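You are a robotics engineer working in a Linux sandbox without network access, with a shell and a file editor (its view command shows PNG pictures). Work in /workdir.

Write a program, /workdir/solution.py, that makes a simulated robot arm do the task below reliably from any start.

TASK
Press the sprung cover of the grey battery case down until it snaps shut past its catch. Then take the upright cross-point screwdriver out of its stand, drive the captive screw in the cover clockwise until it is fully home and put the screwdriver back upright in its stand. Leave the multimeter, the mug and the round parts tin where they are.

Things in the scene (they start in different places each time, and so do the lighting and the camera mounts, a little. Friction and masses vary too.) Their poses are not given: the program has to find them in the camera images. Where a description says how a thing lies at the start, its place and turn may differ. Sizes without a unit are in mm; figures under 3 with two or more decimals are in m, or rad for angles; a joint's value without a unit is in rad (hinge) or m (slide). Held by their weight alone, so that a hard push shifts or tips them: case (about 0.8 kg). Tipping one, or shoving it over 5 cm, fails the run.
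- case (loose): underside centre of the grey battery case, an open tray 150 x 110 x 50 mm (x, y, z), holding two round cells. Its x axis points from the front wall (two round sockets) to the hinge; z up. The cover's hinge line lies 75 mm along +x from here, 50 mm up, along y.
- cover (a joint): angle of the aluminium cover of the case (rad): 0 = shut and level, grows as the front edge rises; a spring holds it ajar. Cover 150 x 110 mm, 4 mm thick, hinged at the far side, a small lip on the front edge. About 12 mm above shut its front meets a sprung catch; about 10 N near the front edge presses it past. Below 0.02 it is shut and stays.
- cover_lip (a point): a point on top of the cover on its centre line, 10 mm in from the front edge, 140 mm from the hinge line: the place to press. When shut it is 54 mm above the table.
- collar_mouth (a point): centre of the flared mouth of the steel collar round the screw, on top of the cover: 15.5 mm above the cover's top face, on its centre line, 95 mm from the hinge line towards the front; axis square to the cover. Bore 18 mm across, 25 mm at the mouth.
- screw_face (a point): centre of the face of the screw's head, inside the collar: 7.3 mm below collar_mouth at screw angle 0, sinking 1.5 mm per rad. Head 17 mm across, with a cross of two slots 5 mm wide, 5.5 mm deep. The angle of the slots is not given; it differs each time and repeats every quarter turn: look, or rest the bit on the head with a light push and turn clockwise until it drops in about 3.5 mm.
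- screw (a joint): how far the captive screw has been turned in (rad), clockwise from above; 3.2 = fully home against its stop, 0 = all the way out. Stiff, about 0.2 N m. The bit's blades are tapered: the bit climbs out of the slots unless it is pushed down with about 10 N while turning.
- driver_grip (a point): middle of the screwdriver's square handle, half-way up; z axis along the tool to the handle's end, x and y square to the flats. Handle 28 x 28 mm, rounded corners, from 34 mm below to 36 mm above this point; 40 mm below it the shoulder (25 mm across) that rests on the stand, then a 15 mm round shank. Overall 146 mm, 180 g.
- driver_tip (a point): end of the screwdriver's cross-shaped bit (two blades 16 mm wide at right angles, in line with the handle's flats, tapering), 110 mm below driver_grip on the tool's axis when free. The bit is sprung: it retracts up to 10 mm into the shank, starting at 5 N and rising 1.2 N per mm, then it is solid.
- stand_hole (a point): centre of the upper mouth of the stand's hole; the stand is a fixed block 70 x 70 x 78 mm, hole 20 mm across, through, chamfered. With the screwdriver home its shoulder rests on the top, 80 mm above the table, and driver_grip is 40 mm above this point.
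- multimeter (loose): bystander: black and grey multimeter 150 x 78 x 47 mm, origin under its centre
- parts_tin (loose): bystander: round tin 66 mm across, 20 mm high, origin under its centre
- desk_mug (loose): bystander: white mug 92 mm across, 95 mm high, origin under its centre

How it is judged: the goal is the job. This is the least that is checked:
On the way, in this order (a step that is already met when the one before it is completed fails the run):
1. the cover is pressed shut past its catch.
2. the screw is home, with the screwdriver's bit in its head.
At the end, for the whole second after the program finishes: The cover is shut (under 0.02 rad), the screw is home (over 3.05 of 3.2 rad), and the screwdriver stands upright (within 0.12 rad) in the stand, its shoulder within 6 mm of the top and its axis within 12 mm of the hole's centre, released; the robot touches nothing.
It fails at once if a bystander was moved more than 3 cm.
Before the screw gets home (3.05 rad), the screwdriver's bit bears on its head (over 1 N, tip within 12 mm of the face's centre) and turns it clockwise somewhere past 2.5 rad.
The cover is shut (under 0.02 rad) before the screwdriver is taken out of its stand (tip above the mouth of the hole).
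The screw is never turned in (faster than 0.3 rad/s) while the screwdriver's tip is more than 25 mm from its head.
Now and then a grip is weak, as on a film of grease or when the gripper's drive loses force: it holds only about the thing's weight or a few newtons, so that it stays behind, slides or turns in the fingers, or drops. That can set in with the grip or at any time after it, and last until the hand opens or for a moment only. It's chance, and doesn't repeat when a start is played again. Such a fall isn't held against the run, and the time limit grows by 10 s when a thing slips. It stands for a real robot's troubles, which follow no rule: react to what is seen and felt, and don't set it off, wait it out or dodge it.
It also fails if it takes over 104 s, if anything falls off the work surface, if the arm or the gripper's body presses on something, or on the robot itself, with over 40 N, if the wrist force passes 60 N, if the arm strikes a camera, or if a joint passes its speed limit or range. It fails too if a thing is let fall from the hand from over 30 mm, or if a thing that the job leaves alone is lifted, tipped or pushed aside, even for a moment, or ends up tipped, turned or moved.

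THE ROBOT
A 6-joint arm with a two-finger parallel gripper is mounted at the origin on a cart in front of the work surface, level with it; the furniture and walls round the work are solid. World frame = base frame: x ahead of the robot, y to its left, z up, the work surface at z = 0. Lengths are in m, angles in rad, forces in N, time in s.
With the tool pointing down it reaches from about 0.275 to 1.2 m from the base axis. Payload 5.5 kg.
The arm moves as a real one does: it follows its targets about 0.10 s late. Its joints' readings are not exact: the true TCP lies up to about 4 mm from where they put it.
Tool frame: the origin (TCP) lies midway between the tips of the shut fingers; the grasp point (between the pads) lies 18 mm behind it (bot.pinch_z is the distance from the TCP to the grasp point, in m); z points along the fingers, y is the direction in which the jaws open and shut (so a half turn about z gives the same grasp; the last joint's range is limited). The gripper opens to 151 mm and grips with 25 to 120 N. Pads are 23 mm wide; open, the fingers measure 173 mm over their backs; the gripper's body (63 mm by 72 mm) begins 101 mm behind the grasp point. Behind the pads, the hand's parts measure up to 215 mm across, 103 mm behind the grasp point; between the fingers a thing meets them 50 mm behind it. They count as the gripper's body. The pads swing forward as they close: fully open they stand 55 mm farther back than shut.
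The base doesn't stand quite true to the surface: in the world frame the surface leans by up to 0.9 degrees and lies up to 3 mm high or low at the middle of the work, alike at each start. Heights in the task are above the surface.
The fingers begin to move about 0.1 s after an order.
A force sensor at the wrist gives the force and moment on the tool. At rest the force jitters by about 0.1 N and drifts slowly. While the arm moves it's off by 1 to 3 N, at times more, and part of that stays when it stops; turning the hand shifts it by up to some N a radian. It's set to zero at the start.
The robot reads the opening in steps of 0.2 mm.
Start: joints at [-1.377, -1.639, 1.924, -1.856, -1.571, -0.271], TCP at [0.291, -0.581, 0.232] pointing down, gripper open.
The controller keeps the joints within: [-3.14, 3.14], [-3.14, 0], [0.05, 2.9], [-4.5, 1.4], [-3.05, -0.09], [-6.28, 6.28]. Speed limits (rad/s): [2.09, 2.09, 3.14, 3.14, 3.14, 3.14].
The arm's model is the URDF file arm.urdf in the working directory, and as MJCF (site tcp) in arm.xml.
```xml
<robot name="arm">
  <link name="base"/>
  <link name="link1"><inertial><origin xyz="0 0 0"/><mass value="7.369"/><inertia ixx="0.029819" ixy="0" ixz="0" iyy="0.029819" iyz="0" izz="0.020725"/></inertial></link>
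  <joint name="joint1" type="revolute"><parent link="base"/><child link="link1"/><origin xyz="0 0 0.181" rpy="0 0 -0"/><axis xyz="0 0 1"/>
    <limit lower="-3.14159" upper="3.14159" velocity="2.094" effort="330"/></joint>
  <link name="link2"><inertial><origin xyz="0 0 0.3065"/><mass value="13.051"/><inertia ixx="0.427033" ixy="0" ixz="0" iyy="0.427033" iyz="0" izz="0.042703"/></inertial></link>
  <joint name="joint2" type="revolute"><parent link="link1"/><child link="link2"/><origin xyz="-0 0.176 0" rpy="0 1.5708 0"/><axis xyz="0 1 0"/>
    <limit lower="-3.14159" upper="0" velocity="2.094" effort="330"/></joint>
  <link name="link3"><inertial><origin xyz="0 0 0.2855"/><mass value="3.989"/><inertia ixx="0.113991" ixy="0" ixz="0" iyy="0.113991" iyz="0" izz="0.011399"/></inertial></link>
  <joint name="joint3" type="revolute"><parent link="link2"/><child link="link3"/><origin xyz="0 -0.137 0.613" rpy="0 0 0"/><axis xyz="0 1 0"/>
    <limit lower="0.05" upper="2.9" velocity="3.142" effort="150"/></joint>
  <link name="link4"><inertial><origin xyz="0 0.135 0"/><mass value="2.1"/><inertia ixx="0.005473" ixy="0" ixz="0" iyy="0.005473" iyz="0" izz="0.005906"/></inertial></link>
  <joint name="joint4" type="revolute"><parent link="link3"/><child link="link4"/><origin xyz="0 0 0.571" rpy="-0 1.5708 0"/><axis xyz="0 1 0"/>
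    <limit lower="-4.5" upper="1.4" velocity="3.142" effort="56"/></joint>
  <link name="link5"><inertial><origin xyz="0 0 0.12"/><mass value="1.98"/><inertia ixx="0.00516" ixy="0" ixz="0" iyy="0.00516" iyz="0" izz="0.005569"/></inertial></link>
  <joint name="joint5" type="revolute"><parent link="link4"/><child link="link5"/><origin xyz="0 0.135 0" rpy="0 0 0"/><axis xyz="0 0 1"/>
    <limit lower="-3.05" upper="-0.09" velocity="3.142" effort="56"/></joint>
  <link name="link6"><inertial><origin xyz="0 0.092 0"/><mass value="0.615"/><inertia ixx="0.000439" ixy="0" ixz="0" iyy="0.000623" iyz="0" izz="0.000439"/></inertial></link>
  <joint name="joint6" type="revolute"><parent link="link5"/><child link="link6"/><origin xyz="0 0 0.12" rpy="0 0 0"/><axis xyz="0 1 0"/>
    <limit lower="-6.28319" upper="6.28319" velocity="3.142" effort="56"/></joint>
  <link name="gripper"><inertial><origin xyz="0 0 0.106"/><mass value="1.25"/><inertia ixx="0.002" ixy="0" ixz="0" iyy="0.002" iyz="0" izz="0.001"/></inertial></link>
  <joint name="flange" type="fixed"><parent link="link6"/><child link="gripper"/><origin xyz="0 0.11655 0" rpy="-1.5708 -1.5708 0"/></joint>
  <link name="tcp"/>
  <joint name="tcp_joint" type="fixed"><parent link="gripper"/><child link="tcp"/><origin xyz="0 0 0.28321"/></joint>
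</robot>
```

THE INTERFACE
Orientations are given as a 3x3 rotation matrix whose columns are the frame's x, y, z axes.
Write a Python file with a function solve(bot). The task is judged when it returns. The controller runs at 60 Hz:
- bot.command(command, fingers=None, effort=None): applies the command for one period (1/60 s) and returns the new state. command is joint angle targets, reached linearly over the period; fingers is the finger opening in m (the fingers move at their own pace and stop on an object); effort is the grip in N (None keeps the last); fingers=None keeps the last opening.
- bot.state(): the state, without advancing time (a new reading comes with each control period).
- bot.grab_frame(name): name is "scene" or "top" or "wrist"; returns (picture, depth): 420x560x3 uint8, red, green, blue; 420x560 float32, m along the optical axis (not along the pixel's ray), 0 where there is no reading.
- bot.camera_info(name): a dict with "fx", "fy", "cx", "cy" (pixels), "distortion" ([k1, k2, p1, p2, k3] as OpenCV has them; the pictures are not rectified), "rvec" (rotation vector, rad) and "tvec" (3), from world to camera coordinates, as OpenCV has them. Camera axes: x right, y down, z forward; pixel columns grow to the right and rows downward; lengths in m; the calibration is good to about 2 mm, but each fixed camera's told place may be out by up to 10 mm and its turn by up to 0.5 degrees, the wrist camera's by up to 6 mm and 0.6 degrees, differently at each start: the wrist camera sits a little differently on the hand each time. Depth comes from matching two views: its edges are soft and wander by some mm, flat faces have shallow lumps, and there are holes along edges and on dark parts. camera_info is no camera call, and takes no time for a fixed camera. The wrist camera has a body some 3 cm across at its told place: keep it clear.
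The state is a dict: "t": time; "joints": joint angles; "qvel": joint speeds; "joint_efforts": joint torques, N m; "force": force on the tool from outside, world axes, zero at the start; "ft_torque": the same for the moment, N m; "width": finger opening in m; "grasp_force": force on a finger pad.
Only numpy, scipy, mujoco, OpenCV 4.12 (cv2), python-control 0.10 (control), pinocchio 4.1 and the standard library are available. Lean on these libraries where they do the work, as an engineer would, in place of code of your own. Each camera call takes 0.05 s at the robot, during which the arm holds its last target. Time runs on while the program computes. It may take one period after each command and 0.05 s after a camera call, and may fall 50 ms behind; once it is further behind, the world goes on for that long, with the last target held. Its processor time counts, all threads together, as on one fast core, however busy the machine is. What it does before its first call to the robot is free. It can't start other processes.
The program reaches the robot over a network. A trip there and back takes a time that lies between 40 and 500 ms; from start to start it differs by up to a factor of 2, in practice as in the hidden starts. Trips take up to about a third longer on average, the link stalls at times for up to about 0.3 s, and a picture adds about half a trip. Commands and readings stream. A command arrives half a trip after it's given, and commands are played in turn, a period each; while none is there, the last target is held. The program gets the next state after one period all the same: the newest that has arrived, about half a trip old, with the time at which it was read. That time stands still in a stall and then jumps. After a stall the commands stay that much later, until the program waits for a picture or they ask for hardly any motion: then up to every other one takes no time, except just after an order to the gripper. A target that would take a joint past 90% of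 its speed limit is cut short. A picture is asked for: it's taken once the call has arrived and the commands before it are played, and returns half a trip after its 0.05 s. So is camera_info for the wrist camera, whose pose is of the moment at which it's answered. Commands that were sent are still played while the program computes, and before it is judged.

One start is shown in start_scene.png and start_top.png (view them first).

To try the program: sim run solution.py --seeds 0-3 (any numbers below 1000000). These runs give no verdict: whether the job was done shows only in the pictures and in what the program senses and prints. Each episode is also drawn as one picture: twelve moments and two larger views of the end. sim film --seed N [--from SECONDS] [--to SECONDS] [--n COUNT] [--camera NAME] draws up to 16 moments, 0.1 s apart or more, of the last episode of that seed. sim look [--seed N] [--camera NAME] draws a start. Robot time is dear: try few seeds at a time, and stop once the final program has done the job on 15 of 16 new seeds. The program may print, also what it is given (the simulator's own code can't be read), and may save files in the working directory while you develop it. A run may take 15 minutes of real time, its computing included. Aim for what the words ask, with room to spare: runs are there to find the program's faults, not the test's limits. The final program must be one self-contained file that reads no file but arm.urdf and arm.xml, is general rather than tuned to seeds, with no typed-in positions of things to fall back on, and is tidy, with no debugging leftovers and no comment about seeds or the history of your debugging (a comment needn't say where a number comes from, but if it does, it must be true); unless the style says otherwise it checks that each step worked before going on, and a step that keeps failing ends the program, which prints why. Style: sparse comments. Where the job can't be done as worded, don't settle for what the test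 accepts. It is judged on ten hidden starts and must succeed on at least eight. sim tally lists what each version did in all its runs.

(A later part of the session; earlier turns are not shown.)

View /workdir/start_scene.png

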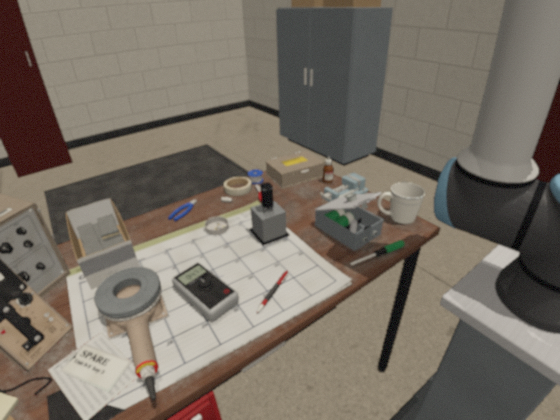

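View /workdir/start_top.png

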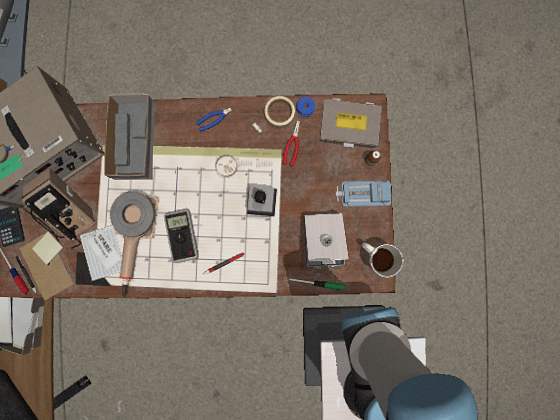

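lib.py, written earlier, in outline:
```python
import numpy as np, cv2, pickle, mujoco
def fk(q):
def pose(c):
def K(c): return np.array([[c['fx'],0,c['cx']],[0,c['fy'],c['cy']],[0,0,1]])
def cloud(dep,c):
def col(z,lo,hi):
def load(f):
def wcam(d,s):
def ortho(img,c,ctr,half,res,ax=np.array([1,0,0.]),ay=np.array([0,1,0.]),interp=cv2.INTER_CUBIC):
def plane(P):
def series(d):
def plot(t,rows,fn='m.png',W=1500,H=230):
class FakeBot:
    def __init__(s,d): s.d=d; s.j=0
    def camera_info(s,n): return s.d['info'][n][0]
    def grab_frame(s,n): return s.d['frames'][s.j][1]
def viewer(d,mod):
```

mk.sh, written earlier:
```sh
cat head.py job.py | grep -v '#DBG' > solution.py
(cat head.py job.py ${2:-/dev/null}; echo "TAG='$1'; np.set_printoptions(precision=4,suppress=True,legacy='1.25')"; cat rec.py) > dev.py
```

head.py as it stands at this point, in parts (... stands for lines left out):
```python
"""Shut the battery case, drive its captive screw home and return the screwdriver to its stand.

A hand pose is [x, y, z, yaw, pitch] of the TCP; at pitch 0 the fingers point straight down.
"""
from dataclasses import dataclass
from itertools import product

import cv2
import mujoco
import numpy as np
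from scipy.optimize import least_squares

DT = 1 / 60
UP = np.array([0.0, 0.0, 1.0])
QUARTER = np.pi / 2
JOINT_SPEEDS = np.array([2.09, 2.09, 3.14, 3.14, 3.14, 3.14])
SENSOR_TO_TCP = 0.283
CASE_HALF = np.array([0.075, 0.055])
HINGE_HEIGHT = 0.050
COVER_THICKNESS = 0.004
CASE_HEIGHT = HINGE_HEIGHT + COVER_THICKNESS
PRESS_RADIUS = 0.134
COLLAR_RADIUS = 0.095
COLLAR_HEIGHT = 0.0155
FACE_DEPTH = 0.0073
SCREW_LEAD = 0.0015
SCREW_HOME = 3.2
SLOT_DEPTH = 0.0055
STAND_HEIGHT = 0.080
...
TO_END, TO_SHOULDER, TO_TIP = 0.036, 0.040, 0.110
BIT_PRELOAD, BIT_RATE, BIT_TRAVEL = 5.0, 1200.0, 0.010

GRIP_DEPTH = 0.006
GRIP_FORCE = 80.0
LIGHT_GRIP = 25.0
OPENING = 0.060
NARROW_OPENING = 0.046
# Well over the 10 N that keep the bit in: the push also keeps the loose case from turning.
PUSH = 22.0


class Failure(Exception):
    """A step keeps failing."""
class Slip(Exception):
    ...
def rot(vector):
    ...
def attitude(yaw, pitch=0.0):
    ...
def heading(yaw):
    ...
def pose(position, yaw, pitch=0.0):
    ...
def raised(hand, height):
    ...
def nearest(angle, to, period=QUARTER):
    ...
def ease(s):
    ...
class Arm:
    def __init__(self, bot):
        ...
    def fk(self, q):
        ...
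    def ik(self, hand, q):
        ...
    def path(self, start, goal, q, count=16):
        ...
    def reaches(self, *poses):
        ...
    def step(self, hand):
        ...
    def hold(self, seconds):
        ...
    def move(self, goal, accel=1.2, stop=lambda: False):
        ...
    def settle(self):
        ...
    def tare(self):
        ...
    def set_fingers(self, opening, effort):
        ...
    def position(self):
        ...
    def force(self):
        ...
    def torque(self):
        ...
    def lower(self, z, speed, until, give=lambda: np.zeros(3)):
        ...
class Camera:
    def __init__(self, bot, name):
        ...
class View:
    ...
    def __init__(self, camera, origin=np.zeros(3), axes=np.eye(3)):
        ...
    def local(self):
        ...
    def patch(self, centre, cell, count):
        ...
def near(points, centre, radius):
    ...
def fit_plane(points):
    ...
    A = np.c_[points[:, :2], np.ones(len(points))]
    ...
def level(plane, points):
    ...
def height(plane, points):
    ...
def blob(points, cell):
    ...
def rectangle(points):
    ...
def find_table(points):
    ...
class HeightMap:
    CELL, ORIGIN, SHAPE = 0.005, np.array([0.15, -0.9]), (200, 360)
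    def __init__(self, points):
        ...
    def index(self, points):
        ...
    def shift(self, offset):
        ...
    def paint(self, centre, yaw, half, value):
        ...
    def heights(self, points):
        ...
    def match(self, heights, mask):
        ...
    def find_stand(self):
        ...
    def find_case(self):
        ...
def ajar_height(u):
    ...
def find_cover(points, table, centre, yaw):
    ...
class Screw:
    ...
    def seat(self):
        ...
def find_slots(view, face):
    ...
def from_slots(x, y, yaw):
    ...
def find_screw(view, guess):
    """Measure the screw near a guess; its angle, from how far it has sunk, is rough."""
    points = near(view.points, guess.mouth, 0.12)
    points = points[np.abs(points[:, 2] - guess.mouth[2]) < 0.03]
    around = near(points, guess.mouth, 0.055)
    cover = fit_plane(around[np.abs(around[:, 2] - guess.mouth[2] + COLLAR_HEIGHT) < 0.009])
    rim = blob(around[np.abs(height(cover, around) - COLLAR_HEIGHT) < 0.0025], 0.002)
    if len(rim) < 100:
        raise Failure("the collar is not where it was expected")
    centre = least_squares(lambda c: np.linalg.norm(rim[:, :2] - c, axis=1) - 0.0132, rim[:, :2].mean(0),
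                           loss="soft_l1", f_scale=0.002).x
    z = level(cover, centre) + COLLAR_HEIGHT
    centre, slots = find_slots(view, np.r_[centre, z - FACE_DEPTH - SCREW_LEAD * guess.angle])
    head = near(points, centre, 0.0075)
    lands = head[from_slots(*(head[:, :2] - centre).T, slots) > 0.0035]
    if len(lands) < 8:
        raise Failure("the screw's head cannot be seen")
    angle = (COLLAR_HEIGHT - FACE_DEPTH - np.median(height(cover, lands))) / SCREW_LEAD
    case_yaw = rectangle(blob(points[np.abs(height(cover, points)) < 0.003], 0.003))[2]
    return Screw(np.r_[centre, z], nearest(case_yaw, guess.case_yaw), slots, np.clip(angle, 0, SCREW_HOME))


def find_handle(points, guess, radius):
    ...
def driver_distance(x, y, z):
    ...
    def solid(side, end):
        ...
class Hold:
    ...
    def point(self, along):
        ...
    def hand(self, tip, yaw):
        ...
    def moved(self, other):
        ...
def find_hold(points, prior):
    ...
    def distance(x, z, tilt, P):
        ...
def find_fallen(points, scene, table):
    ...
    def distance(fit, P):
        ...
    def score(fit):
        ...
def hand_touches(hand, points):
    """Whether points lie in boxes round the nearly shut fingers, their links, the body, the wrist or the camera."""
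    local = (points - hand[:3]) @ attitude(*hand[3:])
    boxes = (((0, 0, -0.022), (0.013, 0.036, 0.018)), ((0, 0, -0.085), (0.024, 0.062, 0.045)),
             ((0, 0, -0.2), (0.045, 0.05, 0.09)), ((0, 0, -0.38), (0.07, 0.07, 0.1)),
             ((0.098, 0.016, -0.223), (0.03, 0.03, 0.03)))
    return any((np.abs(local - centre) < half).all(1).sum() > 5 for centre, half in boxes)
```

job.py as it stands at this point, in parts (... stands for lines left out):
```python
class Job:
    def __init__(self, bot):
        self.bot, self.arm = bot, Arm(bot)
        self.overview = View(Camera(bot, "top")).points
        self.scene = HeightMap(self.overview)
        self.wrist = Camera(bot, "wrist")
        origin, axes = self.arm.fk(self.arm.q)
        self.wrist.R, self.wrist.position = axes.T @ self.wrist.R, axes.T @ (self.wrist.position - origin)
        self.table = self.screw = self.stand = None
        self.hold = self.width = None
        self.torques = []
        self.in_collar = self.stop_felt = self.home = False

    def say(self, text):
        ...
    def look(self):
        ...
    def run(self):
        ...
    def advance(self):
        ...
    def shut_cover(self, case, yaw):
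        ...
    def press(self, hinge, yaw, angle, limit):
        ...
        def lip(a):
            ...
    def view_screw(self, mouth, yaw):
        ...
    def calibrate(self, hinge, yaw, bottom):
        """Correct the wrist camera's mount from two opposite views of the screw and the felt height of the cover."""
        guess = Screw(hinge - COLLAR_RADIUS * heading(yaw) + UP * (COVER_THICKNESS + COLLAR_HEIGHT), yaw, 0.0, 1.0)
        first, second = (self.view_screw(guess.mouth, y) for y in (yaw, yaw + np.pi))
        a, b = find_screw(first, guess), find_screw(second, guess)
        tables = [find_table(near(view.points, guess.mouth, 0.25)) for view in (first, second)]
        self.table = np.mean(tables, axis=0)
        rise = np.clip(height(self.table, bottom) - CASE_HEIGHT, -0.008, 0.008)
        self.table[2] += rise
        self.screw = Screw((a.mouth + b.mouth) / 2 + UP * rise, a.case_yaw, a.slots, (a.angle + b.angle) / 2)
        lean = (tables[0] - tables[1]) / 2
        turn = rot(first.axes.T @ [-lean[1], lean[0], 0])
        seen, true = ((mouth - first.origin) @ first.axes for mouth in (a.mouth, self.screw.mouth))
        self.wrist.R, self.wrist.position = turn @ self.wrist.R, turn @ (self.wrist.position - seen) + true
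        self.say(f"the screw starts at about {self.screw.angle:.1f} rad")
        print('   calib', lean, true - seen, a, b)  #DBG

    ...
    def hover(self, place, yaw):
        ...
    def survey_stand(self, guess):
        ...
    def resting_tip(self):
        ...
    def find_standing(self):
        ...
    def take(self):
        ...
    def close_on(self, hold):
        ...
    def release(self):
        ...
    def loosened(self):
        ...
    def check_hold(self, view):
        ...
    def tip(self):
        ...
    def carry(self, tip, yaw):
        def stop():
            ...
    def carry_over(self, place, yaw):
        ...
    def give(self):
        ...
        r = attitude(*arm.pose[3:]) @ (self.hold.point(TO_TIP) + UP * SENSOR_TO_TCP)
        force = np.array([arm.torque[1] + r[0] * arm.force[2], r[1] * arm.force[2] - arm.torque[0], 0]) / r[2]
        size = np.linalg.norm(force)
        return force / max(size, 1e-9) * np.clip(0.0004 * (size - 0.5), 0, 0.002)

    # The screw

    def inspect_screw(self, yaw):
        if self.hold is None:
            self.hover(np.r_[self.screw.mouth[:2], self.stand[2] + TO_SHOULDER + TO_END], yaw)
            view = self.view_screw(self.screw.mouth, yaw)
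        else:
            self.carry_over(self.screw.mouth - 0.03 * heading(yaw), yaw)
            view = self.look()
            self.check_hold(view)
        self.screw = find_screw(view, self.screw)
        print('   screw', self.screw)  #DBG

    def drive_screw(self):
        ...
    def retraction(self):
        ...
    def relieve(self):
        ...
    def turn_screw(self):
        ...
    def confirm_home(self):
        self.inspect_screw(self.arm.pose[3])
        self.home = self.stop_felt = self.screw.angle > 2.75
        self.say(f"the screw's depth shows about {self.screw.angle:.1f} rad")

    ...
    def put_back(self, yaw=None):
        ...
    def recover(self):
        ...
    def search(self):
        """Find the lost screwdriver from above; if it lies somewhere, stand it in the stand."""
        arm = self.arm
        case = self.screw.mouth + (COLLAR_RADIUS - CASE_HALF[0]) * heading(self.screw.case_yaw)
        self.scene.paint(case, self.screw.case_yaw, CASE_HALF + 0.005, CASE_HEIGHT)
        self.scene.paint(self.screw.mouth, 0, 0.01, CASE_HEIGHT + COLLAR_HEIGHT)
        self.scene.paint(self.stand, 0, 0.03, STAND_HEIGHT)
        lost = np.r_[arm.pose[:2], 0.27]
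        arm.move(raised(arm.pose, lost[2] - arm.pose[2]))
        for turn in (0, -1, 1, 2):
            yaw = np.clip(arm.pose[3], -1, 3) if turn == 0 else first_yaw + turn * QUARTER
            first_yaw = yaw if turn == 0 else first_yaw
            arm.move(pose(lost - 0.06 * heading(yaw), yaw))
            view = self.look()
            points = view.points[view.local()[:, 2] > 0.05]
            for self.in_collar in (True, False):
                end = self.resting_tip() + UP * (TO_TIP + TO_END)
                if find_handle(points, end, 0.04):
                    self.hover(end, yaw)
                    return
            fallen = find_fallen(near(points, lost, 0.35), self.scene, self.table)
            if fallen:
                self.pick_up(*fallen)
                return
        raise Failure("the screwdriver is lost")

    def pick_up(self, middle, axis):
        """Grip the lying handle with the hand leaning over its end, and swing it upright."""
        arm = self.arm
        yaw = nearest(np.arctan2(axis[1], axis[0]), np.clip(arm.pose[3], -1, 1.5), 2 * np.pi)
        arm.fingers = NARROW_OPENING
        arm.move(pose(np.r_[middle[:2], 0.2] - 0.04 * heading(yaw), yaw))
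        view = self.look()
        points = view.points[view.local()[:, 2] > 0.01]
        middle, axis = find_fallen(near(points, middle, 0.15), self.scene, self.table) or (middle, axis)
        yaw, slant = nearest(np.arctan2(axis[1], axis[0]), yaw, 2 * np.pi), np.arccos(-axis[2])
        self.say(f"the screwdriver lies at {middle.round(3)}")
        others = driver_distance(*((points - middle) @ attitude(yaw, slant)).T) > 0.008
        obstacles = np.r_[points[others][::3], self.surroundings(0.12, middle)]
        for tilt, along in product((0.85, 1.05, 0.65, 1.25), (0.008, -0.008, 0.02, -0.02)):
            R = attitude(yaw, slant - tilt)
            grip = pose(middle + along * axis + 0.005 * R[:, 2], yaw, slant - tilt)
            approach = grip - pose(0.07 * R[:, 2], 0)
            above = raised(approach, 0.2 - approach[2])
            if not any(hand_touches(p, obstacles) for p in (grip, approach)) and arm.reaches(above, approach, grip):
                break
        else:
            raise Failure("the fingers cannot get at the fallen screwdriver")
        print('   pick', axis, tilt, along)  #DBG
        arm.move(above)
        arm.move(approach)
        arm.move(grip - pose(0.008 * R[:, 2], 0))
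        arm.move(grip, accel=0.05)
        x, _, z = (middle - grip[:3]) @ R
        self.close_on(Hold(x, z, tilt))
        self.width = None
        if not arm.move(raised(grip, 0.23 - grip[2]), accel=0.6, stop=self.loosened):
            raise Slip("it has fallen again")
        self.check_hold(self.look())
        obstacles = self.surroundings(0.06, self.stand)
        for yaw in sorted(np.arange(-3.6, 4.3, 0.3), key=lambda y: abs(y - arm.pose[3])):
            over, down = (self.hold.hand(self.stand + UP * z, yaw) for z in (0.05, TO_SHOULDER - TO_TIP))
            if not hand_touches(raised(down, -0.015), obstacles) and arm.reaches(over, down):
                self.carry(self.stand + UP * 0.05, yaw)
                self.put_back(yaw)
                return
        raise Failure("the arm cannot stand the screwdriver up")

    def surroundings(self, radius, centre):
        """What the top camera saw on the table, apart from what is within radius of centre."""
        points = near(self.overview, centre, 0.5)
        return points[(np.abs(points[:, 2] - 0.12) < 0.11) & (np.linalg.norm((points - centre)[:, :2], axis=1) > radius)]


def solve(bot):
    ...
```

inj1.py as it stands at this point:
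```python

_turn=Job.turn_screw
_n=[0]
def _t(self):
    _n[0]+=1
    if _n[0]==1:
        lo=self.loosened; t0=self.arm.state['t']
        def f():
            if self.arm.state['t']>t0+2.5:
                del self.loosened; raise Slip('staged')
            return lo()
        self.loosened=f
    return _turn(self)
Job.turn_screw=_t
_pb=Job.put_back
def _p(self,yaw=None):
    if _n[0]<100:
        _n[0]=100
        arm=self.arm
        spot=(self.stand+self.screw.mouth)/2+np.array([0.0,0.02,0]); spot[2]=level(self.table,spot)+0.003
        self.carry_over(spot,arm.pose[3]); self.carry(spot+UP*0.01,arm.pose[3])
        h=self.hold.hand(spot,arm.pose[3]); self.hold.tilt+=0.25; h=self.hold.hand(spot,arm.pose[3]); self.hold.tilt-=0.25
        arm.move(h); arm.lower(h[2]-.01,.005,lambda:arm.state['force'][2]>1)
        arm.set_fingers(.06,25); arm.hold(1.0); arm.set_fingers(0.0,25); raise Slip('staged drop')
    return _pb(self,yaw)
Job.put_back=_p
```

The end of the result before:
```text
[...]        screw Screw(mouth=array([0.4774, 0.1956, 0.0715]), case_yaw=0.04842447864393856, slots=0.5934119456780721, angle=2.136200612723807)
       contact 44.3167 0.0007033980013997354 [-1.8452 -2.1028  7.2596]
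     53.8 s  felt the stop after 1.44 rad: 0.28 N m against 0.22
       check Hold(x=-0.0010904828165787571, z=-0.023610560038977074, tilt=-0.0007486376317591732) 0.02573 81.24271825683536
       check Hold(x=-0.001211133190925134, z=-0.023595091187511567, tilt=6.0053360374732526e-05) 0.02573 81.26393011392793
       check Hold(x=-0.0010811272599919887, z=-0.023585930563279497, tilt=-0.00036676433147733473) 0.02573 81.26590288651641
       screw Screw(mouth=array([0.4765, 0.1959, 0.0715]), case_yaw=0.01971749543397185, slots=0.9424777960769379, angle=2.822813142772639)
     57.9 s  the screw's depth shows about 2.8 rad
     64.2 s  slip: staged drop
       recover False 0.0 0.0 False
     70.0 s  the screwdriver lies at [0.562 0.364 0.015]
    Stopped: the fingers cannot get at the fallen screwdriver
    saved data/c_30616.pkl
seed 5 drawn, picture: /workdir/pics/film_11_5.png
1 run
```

```bash
cd /workdir; python3 -c "
from lib import *
d=load('data/c_30616.pkl');T=[]
for n,(im,dep),s,k in d['frames'][-2:]:
    P=cloud(dep,wcam(d,s)); T.append(np.hstack([im[...,::-1],col(P[...,2],-.01,.1)]))
cv2.imwrite('m.png',np.vstack(T))"
```

View /workdir/m.png

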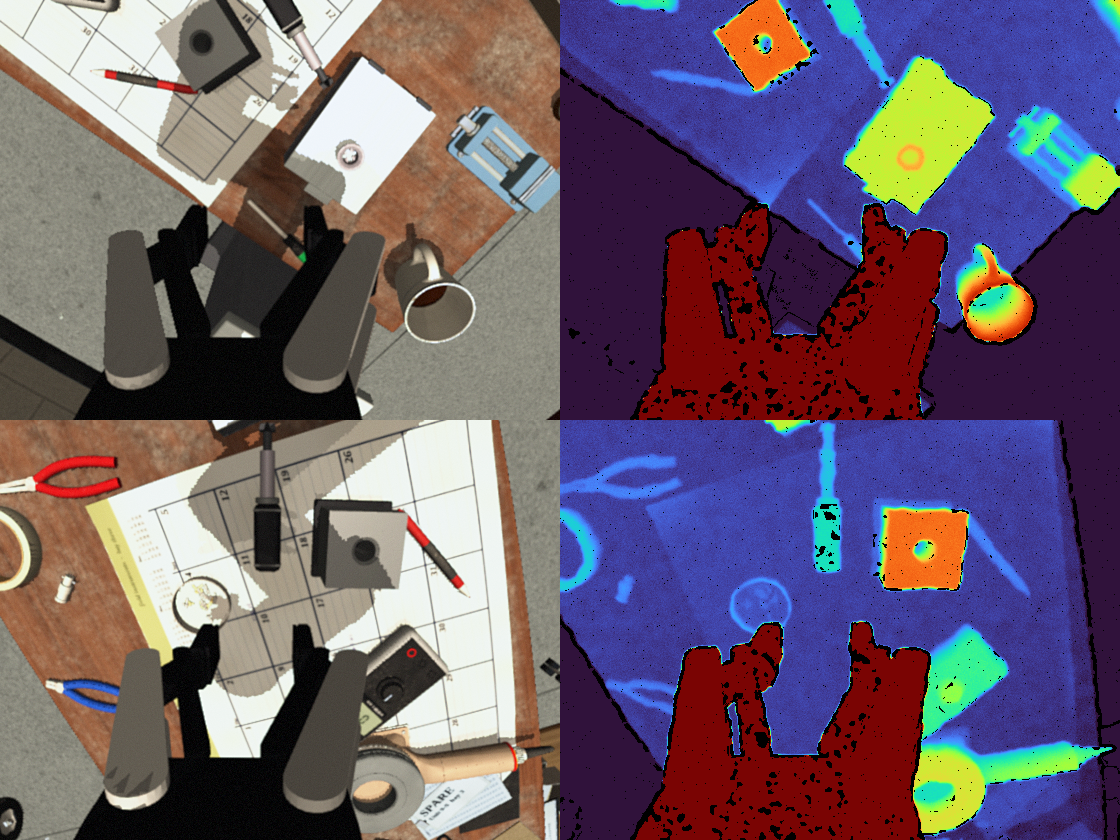

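```bash
cd /workdir; python3 -c "
from lib import *
d=load('data/c_30616.pkl')
for j in (-1,-2):
  n,(im,dep),s,k=d['frames'][j]; print(s['width'])
  P=cloud(dep,wcam(d,s));p,R=fk(s['joints']);L=((P-p)@R).reshape(-1,3)+[-.0045,-.002,-.004]
  L=L[(abs(L[:,0])<.05)]
  for z in np.arange(-.17,.01,.01):
    Q=L[(L[:,2]>=z)&(L[:,2]<z+.01)]
    if len(Q)>10: print('%.3f'%z,len(Q),(np.percentile(Q[:,0],[50,98])*1e3).round(1),(np.percentile(Q[:,1],[1,99])*1e3).round(1))
"
```

```text
0.045982
-0.170 3191 [16.2 17.4] [-33.8  31.9]
-0.160 8650 [16.5 20.9] [-33.3  32.1]
-0.150 5937 [19.3 21.1] [-33.6  32.9]
-0.140 3789 [19.8 21.1] [-37.2  35.8]
-0.130 2783 [19.8 21.1] [-39.9  39. ]
-0.120 2382 [19.7 21.2] [-43.7  41.7]
-0.110 2087 [19.6 21.1] [-46.   44.5]
-0.100 1746 [19.6 21. ] [-48.7  47.4]
-0.090 1481 [19.4 21. ] [-51.7  50. ]
-0.080 1278 [18.7 21.2] [-54.3  53.1]
-0.070 1013 [12.2 20.9] [-55.5  55. ]
-0.060 555 [12.2 16.5] [-54.4  57.2]
-0.050 728 [ 7.1 13.1] [-50.   41.7]
-0.040 504 [ 9.9 12.6] [-52.4  45.2]
-0.030 366 [10.3 12.3] [-58.8  43.4]
-0.020 302 [10.2 11.8] [-59.7  36.7]
-0.010 106 [ 8.3 11.6] [-53.2  54.5]
0.000 53 [0.4 8.7] [-75.9  45.8]
0.059926
-0.170 3096 [16.3 17.4] [-33.4  32.1]
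-0.160 8209 [16.5 20.9] [-33.5  32.3]
-0.150 6156 [19.3 21.1] [-34.4  33.5]
-0.140 3774 [19.9 21.1] [-39.5  37.7]
-0.130 2900 [19.8 21. ] [-43.3  41.7]
-0.120 2520 [19.6 21.2] [-46.7  45.8]
-0.110 2263 [19.1 21. ] [-51.5  49.8]
-0.100 1999 [19.2 20.8] [-53.8  53.5]
-0.090 1664 [15.9 21. ] [-58.1  57.5]
-0.080 1466 [13.  21.1] [-62.3  60.5]
-0.070 1030 [ 8.  20.5] [-63.9  62.7]
-0.060 580 [12.  15.8] [-72.2  65.2]
-0.050 859 [ 6.9 12.5] [-68.1  68.2]
-0.040 444 [ 8.6 12.6] [-53.4  72.1]
-0.030 342 [ 9.6 12. ] [-72.6  68.8]
-0.020 198 [ 8.2 11.7] [-82.5  72.5]
-0.010 83 [-1.3  9.1] [-98.5  60.1]
0.000 39 [-8.6  5.5] [-101.3   84.2]
```

```bash
cd /workdir; python3 - <<'E'
s=open('head.py').read()
a=s.index("    boxes = ("); b=s.index("    return any((np.abs(local")
s=s[:a]+'''    boxes = (((0, 0, -0.016), (0.012, 0.032, 0.011)), ((0, 0, -0.038), (0.013, 0.042, 0.012)),
             ((0, 0, -0.08), (0.022, 0.053, 0.03)), ((0, 0, -0.2), (0.04, 0.046, 0.09)),
             ((0, 0, -0.38), (0.07, 0.07, 0.1)), ((0.098, 0.016, -0.223), (0.03, 0.03, 0.03)))
'''+s[b:]
s=s.replace("NARROW_OPENING = 0.046","NARROW_OPENING = 0.040")
s=s.replace("slots, np.clip(angle, 0, SCREW_HOME))","slots, angle)")
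open('head.py','w').write(s)
s=open('job.py').read()
s=s.replace("arm.move(pose(lost - 0.06 * heading(yaw), yaw))","arm.move(pose(lost, yaw))")
s=s.replace("arm.move(pose(np.r_[middle[:2], 0.2] - 0.04 * heading(yaw), yaw))","arm.move(pose(np.r_[middle[:2], 0.17], yaw))")
s=s.replace('''        for turn in (0, -1, 1, 2):
            yaw = np.clip(arm.pose[3], -1, 3) if turn == 0 else first_yaw + turn * QUARTER
            first_yaw = yaw if turn == 0 else first_yaw
''','''        for yaw in np.clip(arm.pose[3], -1, 3) + np.sign(1 - arm.pose[3]) * np.array([0, 2.1, 4.2]):
''')
s=s.replace("lost = np.r_[arm.pose[:2], 0.27]","lost = np.r_[arm.pose[:2], 0.32]")
s=s.replace("self.torques = []","self.torques, self.phases = [], []")
s=s.replace('''        self.screw = Screw((a.mouth + b.mouth) / 2 + UP * rise, a.case_yaw, a.slots, (a.angle + b.angle) / 2)
''','''        self.note_screw(b)
        self.note_screw(replace(a, mouth=(a.mouth + b.mouth) / 2 + UP * rise))
''')
s=s.replace("        self.screw = find_screw(view, self.screw)\n","        self.note_screw(find_screw(view, self.screw))\n")
s=s.replace('''    def inspect_screw(''','''    def note_screw(self, screw):
        """The slots give the angle finely up to a constant phase; all depth readings together give that phase."""
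        twist = screw.case_yaw - screw.slots
        self.phases.append(nearest(screw.angle - twist, self.phases[0] if self.phases else 0))
        self.screw = replace(screw, angle=nearest(twist + np.mean(self.phases), screw.angle))
        print('   depth angle', screw.angle, self.screw.angle)  #DBG

    def inspect_screw(''')
s=s.replace("self.screw.angle > 2.75","self.screw.angle > 2.8").replace("the screw's depth shows about","the camera shows the screw at about")
s=s.replace('''        obstacles = np.r_[points[others][::3], self.surroundings(0.12, middle)]
        for tilt, along in product((0.85, 1.05, 0.65, 1.25), (0.008, -0.008, 0.02, -0.02)):
            R = attitude(yaw, slant - tilt)
            grip = pose(middle + along * axis + 0.005 * R[:, 2], yaw, slant - tilt)
''','''        obstacles = np.r_[near(points[others], middle, 0.16)[::3], self.surroundings(0.14, middle)]
        obstacles = obstacles[height(self.table, obstacles) > 0.004]
        for side, tilt, along in product((0, 0.003, -0.003), (0.85, 1.05, 0.65, 1.25), (0.008, -0.008, 0.022, -0.022)):
            R = attitude(yaw, slant - tilt)
            grip = pose(middle + along * axis + R @ [0, side, 0.005], yaw, slant - tilt)
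''').replace("print('   pick', axis, tilt, along)","print('   pick', axis, side, tilt, along)")
s=s.replace("(np.abs(points[:, 2] - 0.12) < 0.11)","(np.abs(points[:, 2] - 0.12) < 0.1)")
open('job.py','w').write(s)
s=open('head.py').read()
s=s.replace("import dataclass\n","import dataclass, replace\n")
open('head.py','w').write(s)
s=open('inj1.py').read()
s=s.replace("Job.turn_screw=_t\n","")
open('inj2.py','w').write(s)
E
sh mk.sh c inj2.py; sim run dev.py --seeds 5
```

```text
seed 5: ran (73.5 s, 0.78 s of it while the program computed)
  peaks (forces smoothed over 0.04 s; joint_speed as a share of its limit): {'wrist_N': 22.26, 'joint_speed': 0.64}
  printed:
     11.2 s  pressed: the cover stands at 0.007 rad
       depth angle 1.6407267995979524 1.6407267995979522
       depth angle 1.6333711057615978 1.6360047230551658
     15.3 s  the screw starts at about 1.6 rad
       calib [ 0.     -0.0003  0.0002] [-0.0046 -0.002  -0.004 ] Screw(mouth=array([0.483 , 0.1945, 0.0679]), case_yaw=0.07941302524928978, slots=1.0122909661567112, angle=1.6333711057615978) Screw(mouth=array([0.4735, 0.1978, 0.0675]), case_yaw=0.08150148449850833, slots=1.0122909661567112, angle=1.6407267995979524)
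       stand [0.4777 0.3986 0.0799] [0.0678 0.0697] (array([0.4766, 0.3992, 0.1558]), 0.9388155501039155)
       take [0.4765 0.3994 0.1558] 0.9128878792582583 Hold(x=-0.0012234769003773708, z=-0.024143223738718553, tilt=-0.006241004064378236) 0.026227999999999998
     20.8 s  holding the screwdriver
       check Hold(x=-0.0012844701963084537, z=-0.02412497233379733, tilt=0.0020970479010794293) 0.026062 78.26323029126172
       check Hold(x=-0.001267670449868134, z=-0.024180077674227703, tilt=-0.0077831832636548436) 0.026062 78.27249508631041
       depth angle 1.5288200860878454 1.6397380943738042
       screw Screw(mouth=array([0.4787, 0.1957, 0.0714]), case_yaw=0.10369881567102109, slots=0.9773843811168246, angle=1.6397380943738042)
       contact 28.0167 0.0015005431115718837 [-0.365  -0.0554  7.2648]
     38.4 s  felt the stop after 1.86 rad: 0.30 N m against 0.22
       check Hold(x=-0.001196995101033821, z=-0.024104365746502772, tilt=-0.009249145232619774) 0.026062 78.39017190788184
       check Hold(x=-0.0013466498773173697, z=-0.02418027066794406, tilt=-0.004913211531958112) 0.026062 78.3855332033437
       check Hold(x=-0.0012845399859689843, z=-0.0241707370736694, tilt=-0.012184216364887644) 0.026062 78.38634366383303
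       depth angle 3.2289555607024574 3.202743785570582
       screw Screw(mouth=array([0.4788, 0.1961, 0.0716]), case_yaw=0.08717092169560989, slots=0.9773843811168246, angle=3.202743785570582)
     42.5 s  the camera shows the screw at about 3.2 rad
     48.7 s  slip: staged drop
       recover False 0.0 0.0 False
     55.1 s  the screwdriver lies at [0.562 0.38  0.015]
       pick [-0.8283 -0.5602 -0.0102] 0 0.85 -0.022
       check Hold(x=0.01743231789410368, z=0.012080077593865595, tilt=0.8520056527405294) 0.023572 81.58759027719498
       check Hold(x=0.017730590607382756, z=0.012085540702874192, tilt=0.8541900701047632) 0.023572 81.70533791184425
       put 68.5333 0.0014275026605943264 [-1.6358 -0.3749  5.0827]
     72.0 s  done: the screwdriver stands 1.2 mm off centre
    saved data/c_30616.pkl
seed 5 drawn, picture: /workdir/pics/film_12_5.png
1 run
```

```bash
cd /workdir; sim film --seed 5 --from 52 --to 73 --n 16 --camera scene
```

```bash
cd /workdir; sh mk.sh d; sim run dev.py --seeds 6-11 | grep -v -e calib -e 'depth angle' -e ' screw Screw' | cut -c1-170
```

```text
picture: /workdir/pics/part_1_5.png
```

```text
seed 6: ran (55.81 s, 0.84 s of it while the program computed)
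  peaks (forces smoothed over 0.04 s; joint_speed as a share of its limit): {'wrist_N': 22.37, 'joint_speed': 0.64}
  printed:
     12.8 s  pressed: the cover stands at 0.004 rad
     17.0 s  the screw starts at about 1.6 rad
       stand [0.5281 0.3919 0.08  ] [0.0683 0.0701] (array([0.5267, 0.3934, 0.1556]), 0.09900907221517562)
       take [0.5264 0.3931 0.1553] 0.12927485770662533 Hold(x=-0.001244526575941186, z=-0.02424895973140931, tilt=0.0039470127976016164) 0.025896
     23.1 s  holding the screwdriver
       check Hold(x=-0.0012521655522768405, z=-0.024173370097089204, tilt=0.004461806876563166) 0.025896 80.11857492514537
       check Hold(x=-0.0013111494755258448, z=-0.02423190515605123, tilt=-0.0033147556318363636) 0.025896 80.1170400668343
       contact 30.5917 0.0004152663300920345 [-1.1207  0.4151  7.0415]
     41.0 s  felt the stop after 1.85 rad: 0.26 N m against 0.20
       check Hold(x=-0.0013459470422053444, z=-0.024205912469827458, tilt=-0.00035663455648556015) 0.025896 80.20850750814134
       check Hold(x=-0.0013070885455183556, z=-0.02425078046526959, tilt=0.0020669063424939385) 0.025896 80.20068520156201
       check Hold(x=-0.001361340112788853, z=-0.024190192672494792, tilt=-0.0007028391584643231) 0.025896 80.19405688355619
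     45.1 s  the camera shows the screw at about 3.2 rad
       check Hold(x=-0.0011992635922731304, z=-0.02425746297279414, tilt=0.0005135763595787202) 0.025896 80.1958135626046
       put 52.6083 0.00011736198497509787 [-1.3173 -0.2402  4.5425]
     54.3 s  done: the screwdriver stands 2.2 mm off centre
    saved data/d_27231.pkl
seed 7: ran (56.48 s, 0.83 s of it while the program computed)
  peaks (forces smoothed over 0.04 s; joint_speed as a share of its limit): {'wrist_N': 20.99, 'joint_speed': 0.64}
  printed:
     12.2 s  pressed: the cover stands at 0.007 rad
     16.3 s  the screw starts at about 1.7 rad
       stand [0.4735 0.3885 0.0803] [0.0691 0.0677] (array([0.4723, 0.3892, 0.1555]), 1.060149568842089)
       take [0.4734 0.3898 0.1557] 1.0601914470502305 Hold(x=-0.0020941794870395648, z=-0.023782663582099576, tilt=0.0001970395854573673) 0.025896
     23.0 s  holding the screwdriver
       check Hold(x=-0.0022397771763799684, z=-0.023771346245364942, tilt=0.0019522617993465018) 0.025896 80.09723632168495
       check Hold(x=-0.002294438813620317, z=-0.023843069695008153, tilt=0.0045895198257588825) 0.025896 80.08767777113647
       contact 30.425 0.0007499246480847654 [-3.2849  0.4995  7.0431]
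     41.4 s  felt the stop after 1.89 rad: 0.28 N m against 0.21
       check Hold(x=-0.0022280127951684096, z=-0.02375276028150129, tilt=0.007250692225585191) 0.025896 80.09487433104027
       check Hold(x=-0.00215582170265572, z=-0.023729179148960635, tilt=-0.0007677067133707903) 0.025896 80.12155966007583
       check Hold(x=-0.0021994139541925326, z=-0.02373207021840212, tilt=0.001706607875267638) 0.025896 80.1222129282678
     45.4 s  the camera shows the screw at about 3.5 rad
       check Hold(x=-0.002233913291484064, z=-0.023794693063375002, tilt=0.0005686637987895616) 0.025896 80.15369638865309
       put 53.2417 -0.002655920616064164 [ 0.06   -0.3554  3.2528]
     55.0 s  done: the screwdriver stands 1.9 mm off centre
    saved data/d_27870.pkl
seed 8: ran (58.72 s, 0.85 s of it while the program computed)
  peaks (forces smoothed over 0.04 s; joint_speed as a share of its limit): {'wrist_N': 21.48, 'joint_speed': 0.64}
  printed:
     12.9 s  pressed: the cover stands at 0.005 rad
     17.2 s  the screw starts at about 1.4 rad
       stand [0.5391 0.4316 0.0797] [0.0669 0.0696] (array([0.5379, 0.4313, 0.155 ]), 1.4596157428707046)
       take [0.5372 0.4316 0.1549] 1.4530225549599953 Hold(x=-0.0012098288972299499, z=-0.023837308404403, tilt=-0.002857250019184353) 0.025896
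     23.2 s  holding the screwdriver
       check Hold(x=-0.0013186201715017273, z=-0.02379045274776689, tilt=-0.0036407075417729242) 0.025896 80.16476405566209
       check Hold(x=-0.0012508020450682795, z=-0.023705584961006138, tilt=-0.0047562503504003095) 0.025896 80.20435983533389
       contact 31.2417 3.0733021166573504e-06 [-1.7143  1.4339  7.0596]
     43.0 s  felt the stop after 2.14 rad: 0.27 N m against 0.20
       check Hold(x=-0.0013149787588245929, z=-0.023744370395627185, tilt=-0.006885812615846006) 0.025896 80.28134387815953
       check Hold(x=-0.0013517982339688842, z=-0.023792079038992806, tilt=-0.012773597890173636) 0.025896 80.31092511140741
       check Hold(x=-0.0013801049360959777, z=-0.023803940785119233, tilt=-0.008047447152844545) 0.025896 80.3115251048439
     47.4 s  the camera shows the screw at about 3.3 rad
       check Hold(x=-0.0014206796446178248, z=-0.023720315833696066, tilt=-0.005745692466392818) 0.025896 80.30984548691777
       put 55.2833 -0.0005522039183604721 [-1.4246 -0.5264  5.3169]
     57.2 s  done: the screwdriver stands 2.3 mm off centre
    saved data/d_29946.pkl
seed 9: ran (65.66 s, 0.98 s of it while the program computed)
  peaks (forces smoothed over 0.04 s; joint_speed as a share of its limit): {'wrist_N': 21.07, 'joint_speed': 0.64}
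  printed:
     12.4 s  pressed: the cover stands at 0.006 rad
     16.6 s  the screw starts at about 1.5 rad
       stand [0.4672 0.4959 0.0793] [0.0678 0.0704] (array([0.4658, 0.4968, 0.1548]), 0.02596750590989989)
       take [0.4654 0.496  0.1548] 1.5410404284612778 Hold(x=-0.0012369113690836543, z=-0.024124378100311157, tilt=0.010351970431843034) 0.025896
     23.1 s  holding the screwdriver
       check Hold(x=-0.0013646584833494127, z=-0.02418323217679146, tilt=0.003191290155502256) 0.025896 80.12260616077015
       check Hold(x=-0.001311250610722505, z=-0.02412253423947503, tilt=0.0059968771291907625) 0.025896 80.12228479791531
     27.8 s  slip: the grip has changed or the screwdriver has met something
       recover Hold(x=-0.0013844859925790536, z=-0.020717990316081205, tilt=0.004937398591294634) 0.02573 83.96206096772403 False
       take [0.5283 0.2087 0.2031] 0.8680278628022551 Hold(x=-0.0011290755192832856, z=-0.023641470259498563, tilt=0.01135705219357655) 0.025896
     33.2 s  holding the screwdriver
       check Hold(x=-0.0010512787456711814, z=-0.023684660272774456, tilt=0.004754502435467029) 0.025896 80.16624927520752
       check Hold(x=-0.0011126681462136515, z=-0.02360933271426388, tilt=0.01016607469716215) 0.025896 80.17487525939941
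       contact 39.5 0.0010272624092967364 [-2.4706  1.3017  7.2852]
     50.3 s  felt the stop after 1.97 rad: 0.29 N m against 0.22
       check Hold(x=-0.0010782900572097569, z=-0.023594809875308327, tilt=0.01100995470444968) 0.025896 80.30361771583557
       check Hold(x=-0.001301149887319012, z=-0.023603338439796544, tilt=0.0022429177014915698) 0.025896 80.30159711837769
       check Hold(x=-0.0012419259900918382, z=-0.023669988755217416, tilt=0.006141708556171749) 0.025896 80.30200839042664
     54.4 s  the camera shows the screw at about 3.3 rad
       check Hold(x=-0.0011911862920622697, z=-0.023621181945340054, tilt=-0.0003547542135131785) 0.025896 80.30570983886719
       put 62.4167 0.00016458659566470635 [-1.3609 -0.4697  5.4758]
     64.2 s  done: the screwdriver stands 3.0 mm off centre
    saved data/d_31118.pkl
seed 10: ran (56.79 s, 0.72 s of it while the program computed)
  peaks (forces smoothed over 0.04 s; joint_speed as a share of its limit): {'wrist_N': 21.39, 'joint_speed': 0.64}
  printed:
     11.9 s  pressed: the cover stands at 0.009 rad
     16.2 s  the screw starts at about 1.6 rad
       stand [0.5422 0.3548 0.0803] [0.0692 0.0691] (array([0.5403, 0.3552, 0.1558]), 0.10582649828966945)
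       take [0.5399 0.3548 0.156 ] 0.12843198386637208 Hold(x=-0.0011910830253814948, z=-0.024138178719240597, tilt=0.01021877842203196) 0.025896
     22.4 s  holding the screwdriver
       check Hold(x=-0.001335491895518298, z=-0.024165339804368653, tilt=0.0041274287239697355) 0.025896 80.12496375886258
       check Hold(x=-0.0014429177441514928, z=-0.024205731511978437, tilt=-0.0032382729095541654) 0.025896 80.12543079719762
       contact 29.9333 0.0013114256301962057 [-0.806   0.2748  7.1741]
     41.6 s  felt the stop after 2.02 rad: 0.28 N m against 0.21
       check Hold(x=-0.001184732630232915, z=-0.024162750672178383, tilt=0.00655864067063744) 0.025896 80.23380568338325
       check Hold(x=-0.0013738060477104218, z=-0.024169157161775926, tilt=0.005656891056881395) 0.025896 80.20384048912092
       check Hold(x=-0.0013008908880267418, z=-0.02419099669389057, tilt=0.004152729534196581) 0.025896 80.2027354229358
     45.8 s  the camera shows the screw at about 3.6 rad
       check Hold(x=-0.001305877213514717, z=-0.02413776600838155, tilt=0.0024708062800705972) 0.025896 80.21074888034491
       put 53.4583 0.00044788170729773147 [-1.1371  0.2954  4.9809]
     55.3 s  done: the screwdriver stands 2.2 mm off centre
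    saved data/d_29373.pkl
seed 11: stopped at 104.01 s: out of time (104.01 s, 1.91 s of it while the program computed)
  peaks (forces smoothed over 0.04 s; joint_speed as a share of its limit): {'wrist_N': 22.9, 'joint_speed': 0.64}
  printed:
     11.7 s  pressed: the cover stands at 0.009 rad
     15.7 s  the screw starts at about 1.0 rad
       stand [0.4746 0.4239 0.08  ] [0.069  0.0693] (array([0.4733, 0.4254, 0.1557]), 1.3449746474260635)
       take [0.4739 0.4259 0.1557] 1.3457632094248362 Hold(x=-0.0023487175520824346, z=-0.02419008037562939, tilt=0.007322346620421226) 0.025896
     22.3 s  holding the screwdriver
       check Hold(x=-0.002561556768090842, z=-0.024113342453523434, tilt=-0.005242700904336478) 0.025896 80.16325708715158
       check Hold(x=-0.0026318545862877444, z=-0.024163039557300144, tilt=-0.006347083778679147) 0.025896 80.17015472771163
       contact 29.6667 0.0010256818705358661 [-2.427  -1.574   7.0438]
     41.7 s  felt the stop after 2.68 rad: 0.28 N m against 0.21
       check Hold(x=-0.00258545328001509, z=-0.024145019693613254, tilt=-0.0017473753370875172) 0.025896 80.2811568096331
       check Hold(x=-0.0025384988676620266, z=-0.024162652483624147, tilt=-0.004053781423947994) 0.025896 80.25733679998666
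       check Hold(x=-0.0025853783449148273, z=-0.024109096890515477, tilt=-0.004200182100155255) 0.025896 80.25639655574196
     45.7 s  the camera shows the screw at about 1.9 rad
       check Hold(x=-0.0025785611506954, z=-0.024109641504807967, tilt=-0.003760538275732925) 0.025896 80.18961164838402
       contact 51.825 -0.0003971628738561883 [-1.2172  0.7781  7.291 ]
     56.7 s  felt the stop after 0.22 rad: 0.28 N m against 0.21
       check Hold(x=-0.0024460411319956617, z=-0.024134549134650025, tilt=-0.000735265629072986) 0.025896 80.35036692457652
       check Hold(x=-0.002577617851636344, z=-0.024168375449193445, tilt=0.0019661631745247483) 0.025896 80.3495395905702
       check Hold(x=-0.002517092330306812, z=-0.02414019422954288, tilt=-0.0020733672371642353) 0.025896 80.34086729232513
     60.7 s  the camera shows the screw at about 2.0 rad
       check Hold(x=-0.0024445746618265893, z=-0.024108993773385375, tilt=-0.004568158752582984) 0.025896 80.33318631642032
       contact 65.9833 -0.0016119355174908923 [-1.0421  2.3971  7.0077]
     70.1 s  felt the stop after 0.21 rad: 0.28 N m against 0.21
       check Hold(x=-0.0027115255788694977, z=-0.024115113481423738, tilt=-0.002291352720087202) 0.02573 81.28483760883682
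       check Hold(x=-0.002659382932297412, z=-0.02414671991039182, tilt=-0.0007238115431870498) 0.02573 81.28423495829338
       check Hold(x=-0.0025874785206315798, z=-0.024138954780666726, tilt=-0.002049558657429199) 0.02573 81.28380266818567
     74.0 s  the camera shows the screw at about 1.9 rad
       check Hold(x=-0.0025921992398394993, z=-0.024161164223516073, tilt=-0.0024555348997661987) 0.02573 81.2658369554265
       contact 79.3417 -0.0025451840976149775 [-0.8621  1.9645  7.0425]
     84.0 s  felt the stop after 0.17 rad: 0.29 N m against 0.21
       check Hold(x=-0.002626811314369843, z=-0.024205086279288652, tilt=-0.0007437661175425736) 0.02573 81.29448197898455
       check Hold(x=-0.002655806974691593, z=-0.024161028941459002, tilt=-0.005406013323483672) 0.02573 81.2945356113778
       check Hold(x=-0.002454339939840401, z=-0.02410176790008183, tilt=-0.0037693809127480973) 0.02573 81.29351133713499
     87.9 s  the camera shows the screw at about 1.8 rad
       check Hold(x=-0.0026206965694190055, z=-0.02411341201100712, tilt=-0.002688578006672506) 0.02573 81.27985691520735
       contact 93.3417 -0.0003997400817217778 [-0.5998  2.1861  7.0843]
     98.5 s  felt the stop after 0.14 rad: 0.27 N m against 0.21
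       check Hold(x=-0.002550063262084706, z=-0.024116355035467954, tilt=0.000673373270837055) 0.02573 81.27686406238354
       check Hold(x=-0.002501704977807834, z=-0.024199804905825153, tilt=-0.0031817857422925333) 0.02573 81.27642513267347
       check Hold(x=-0.0026234509197319276, z=-0.02418207993368747, tilt=-0.0035992304295033705) 0.02573 81.27631357565406
    102.6 s  the camera shows the screw at about 1.8 rad
       check Hold(x=-0.002578512486056815, z=-0.024109920591824003, tilt=-0.007787508730564593) 0.02573 81.26152685596026
seed 6 drawn, picture: /workdir/pics/film_18_6.png
seed 7 drawn, picture: /workdir/pics/film_18_7.png
seed 8 drawn, picture: /workdir/pics/film_18_8.png
seed 9 drawn, picture: /workdir/pics/film_18_9.png
seed 10 drawn, picture: /workdir/pics/film_18_10.png
seed 11 drawn, picture: /workdir/pics/film_18_11.png
6 run
```

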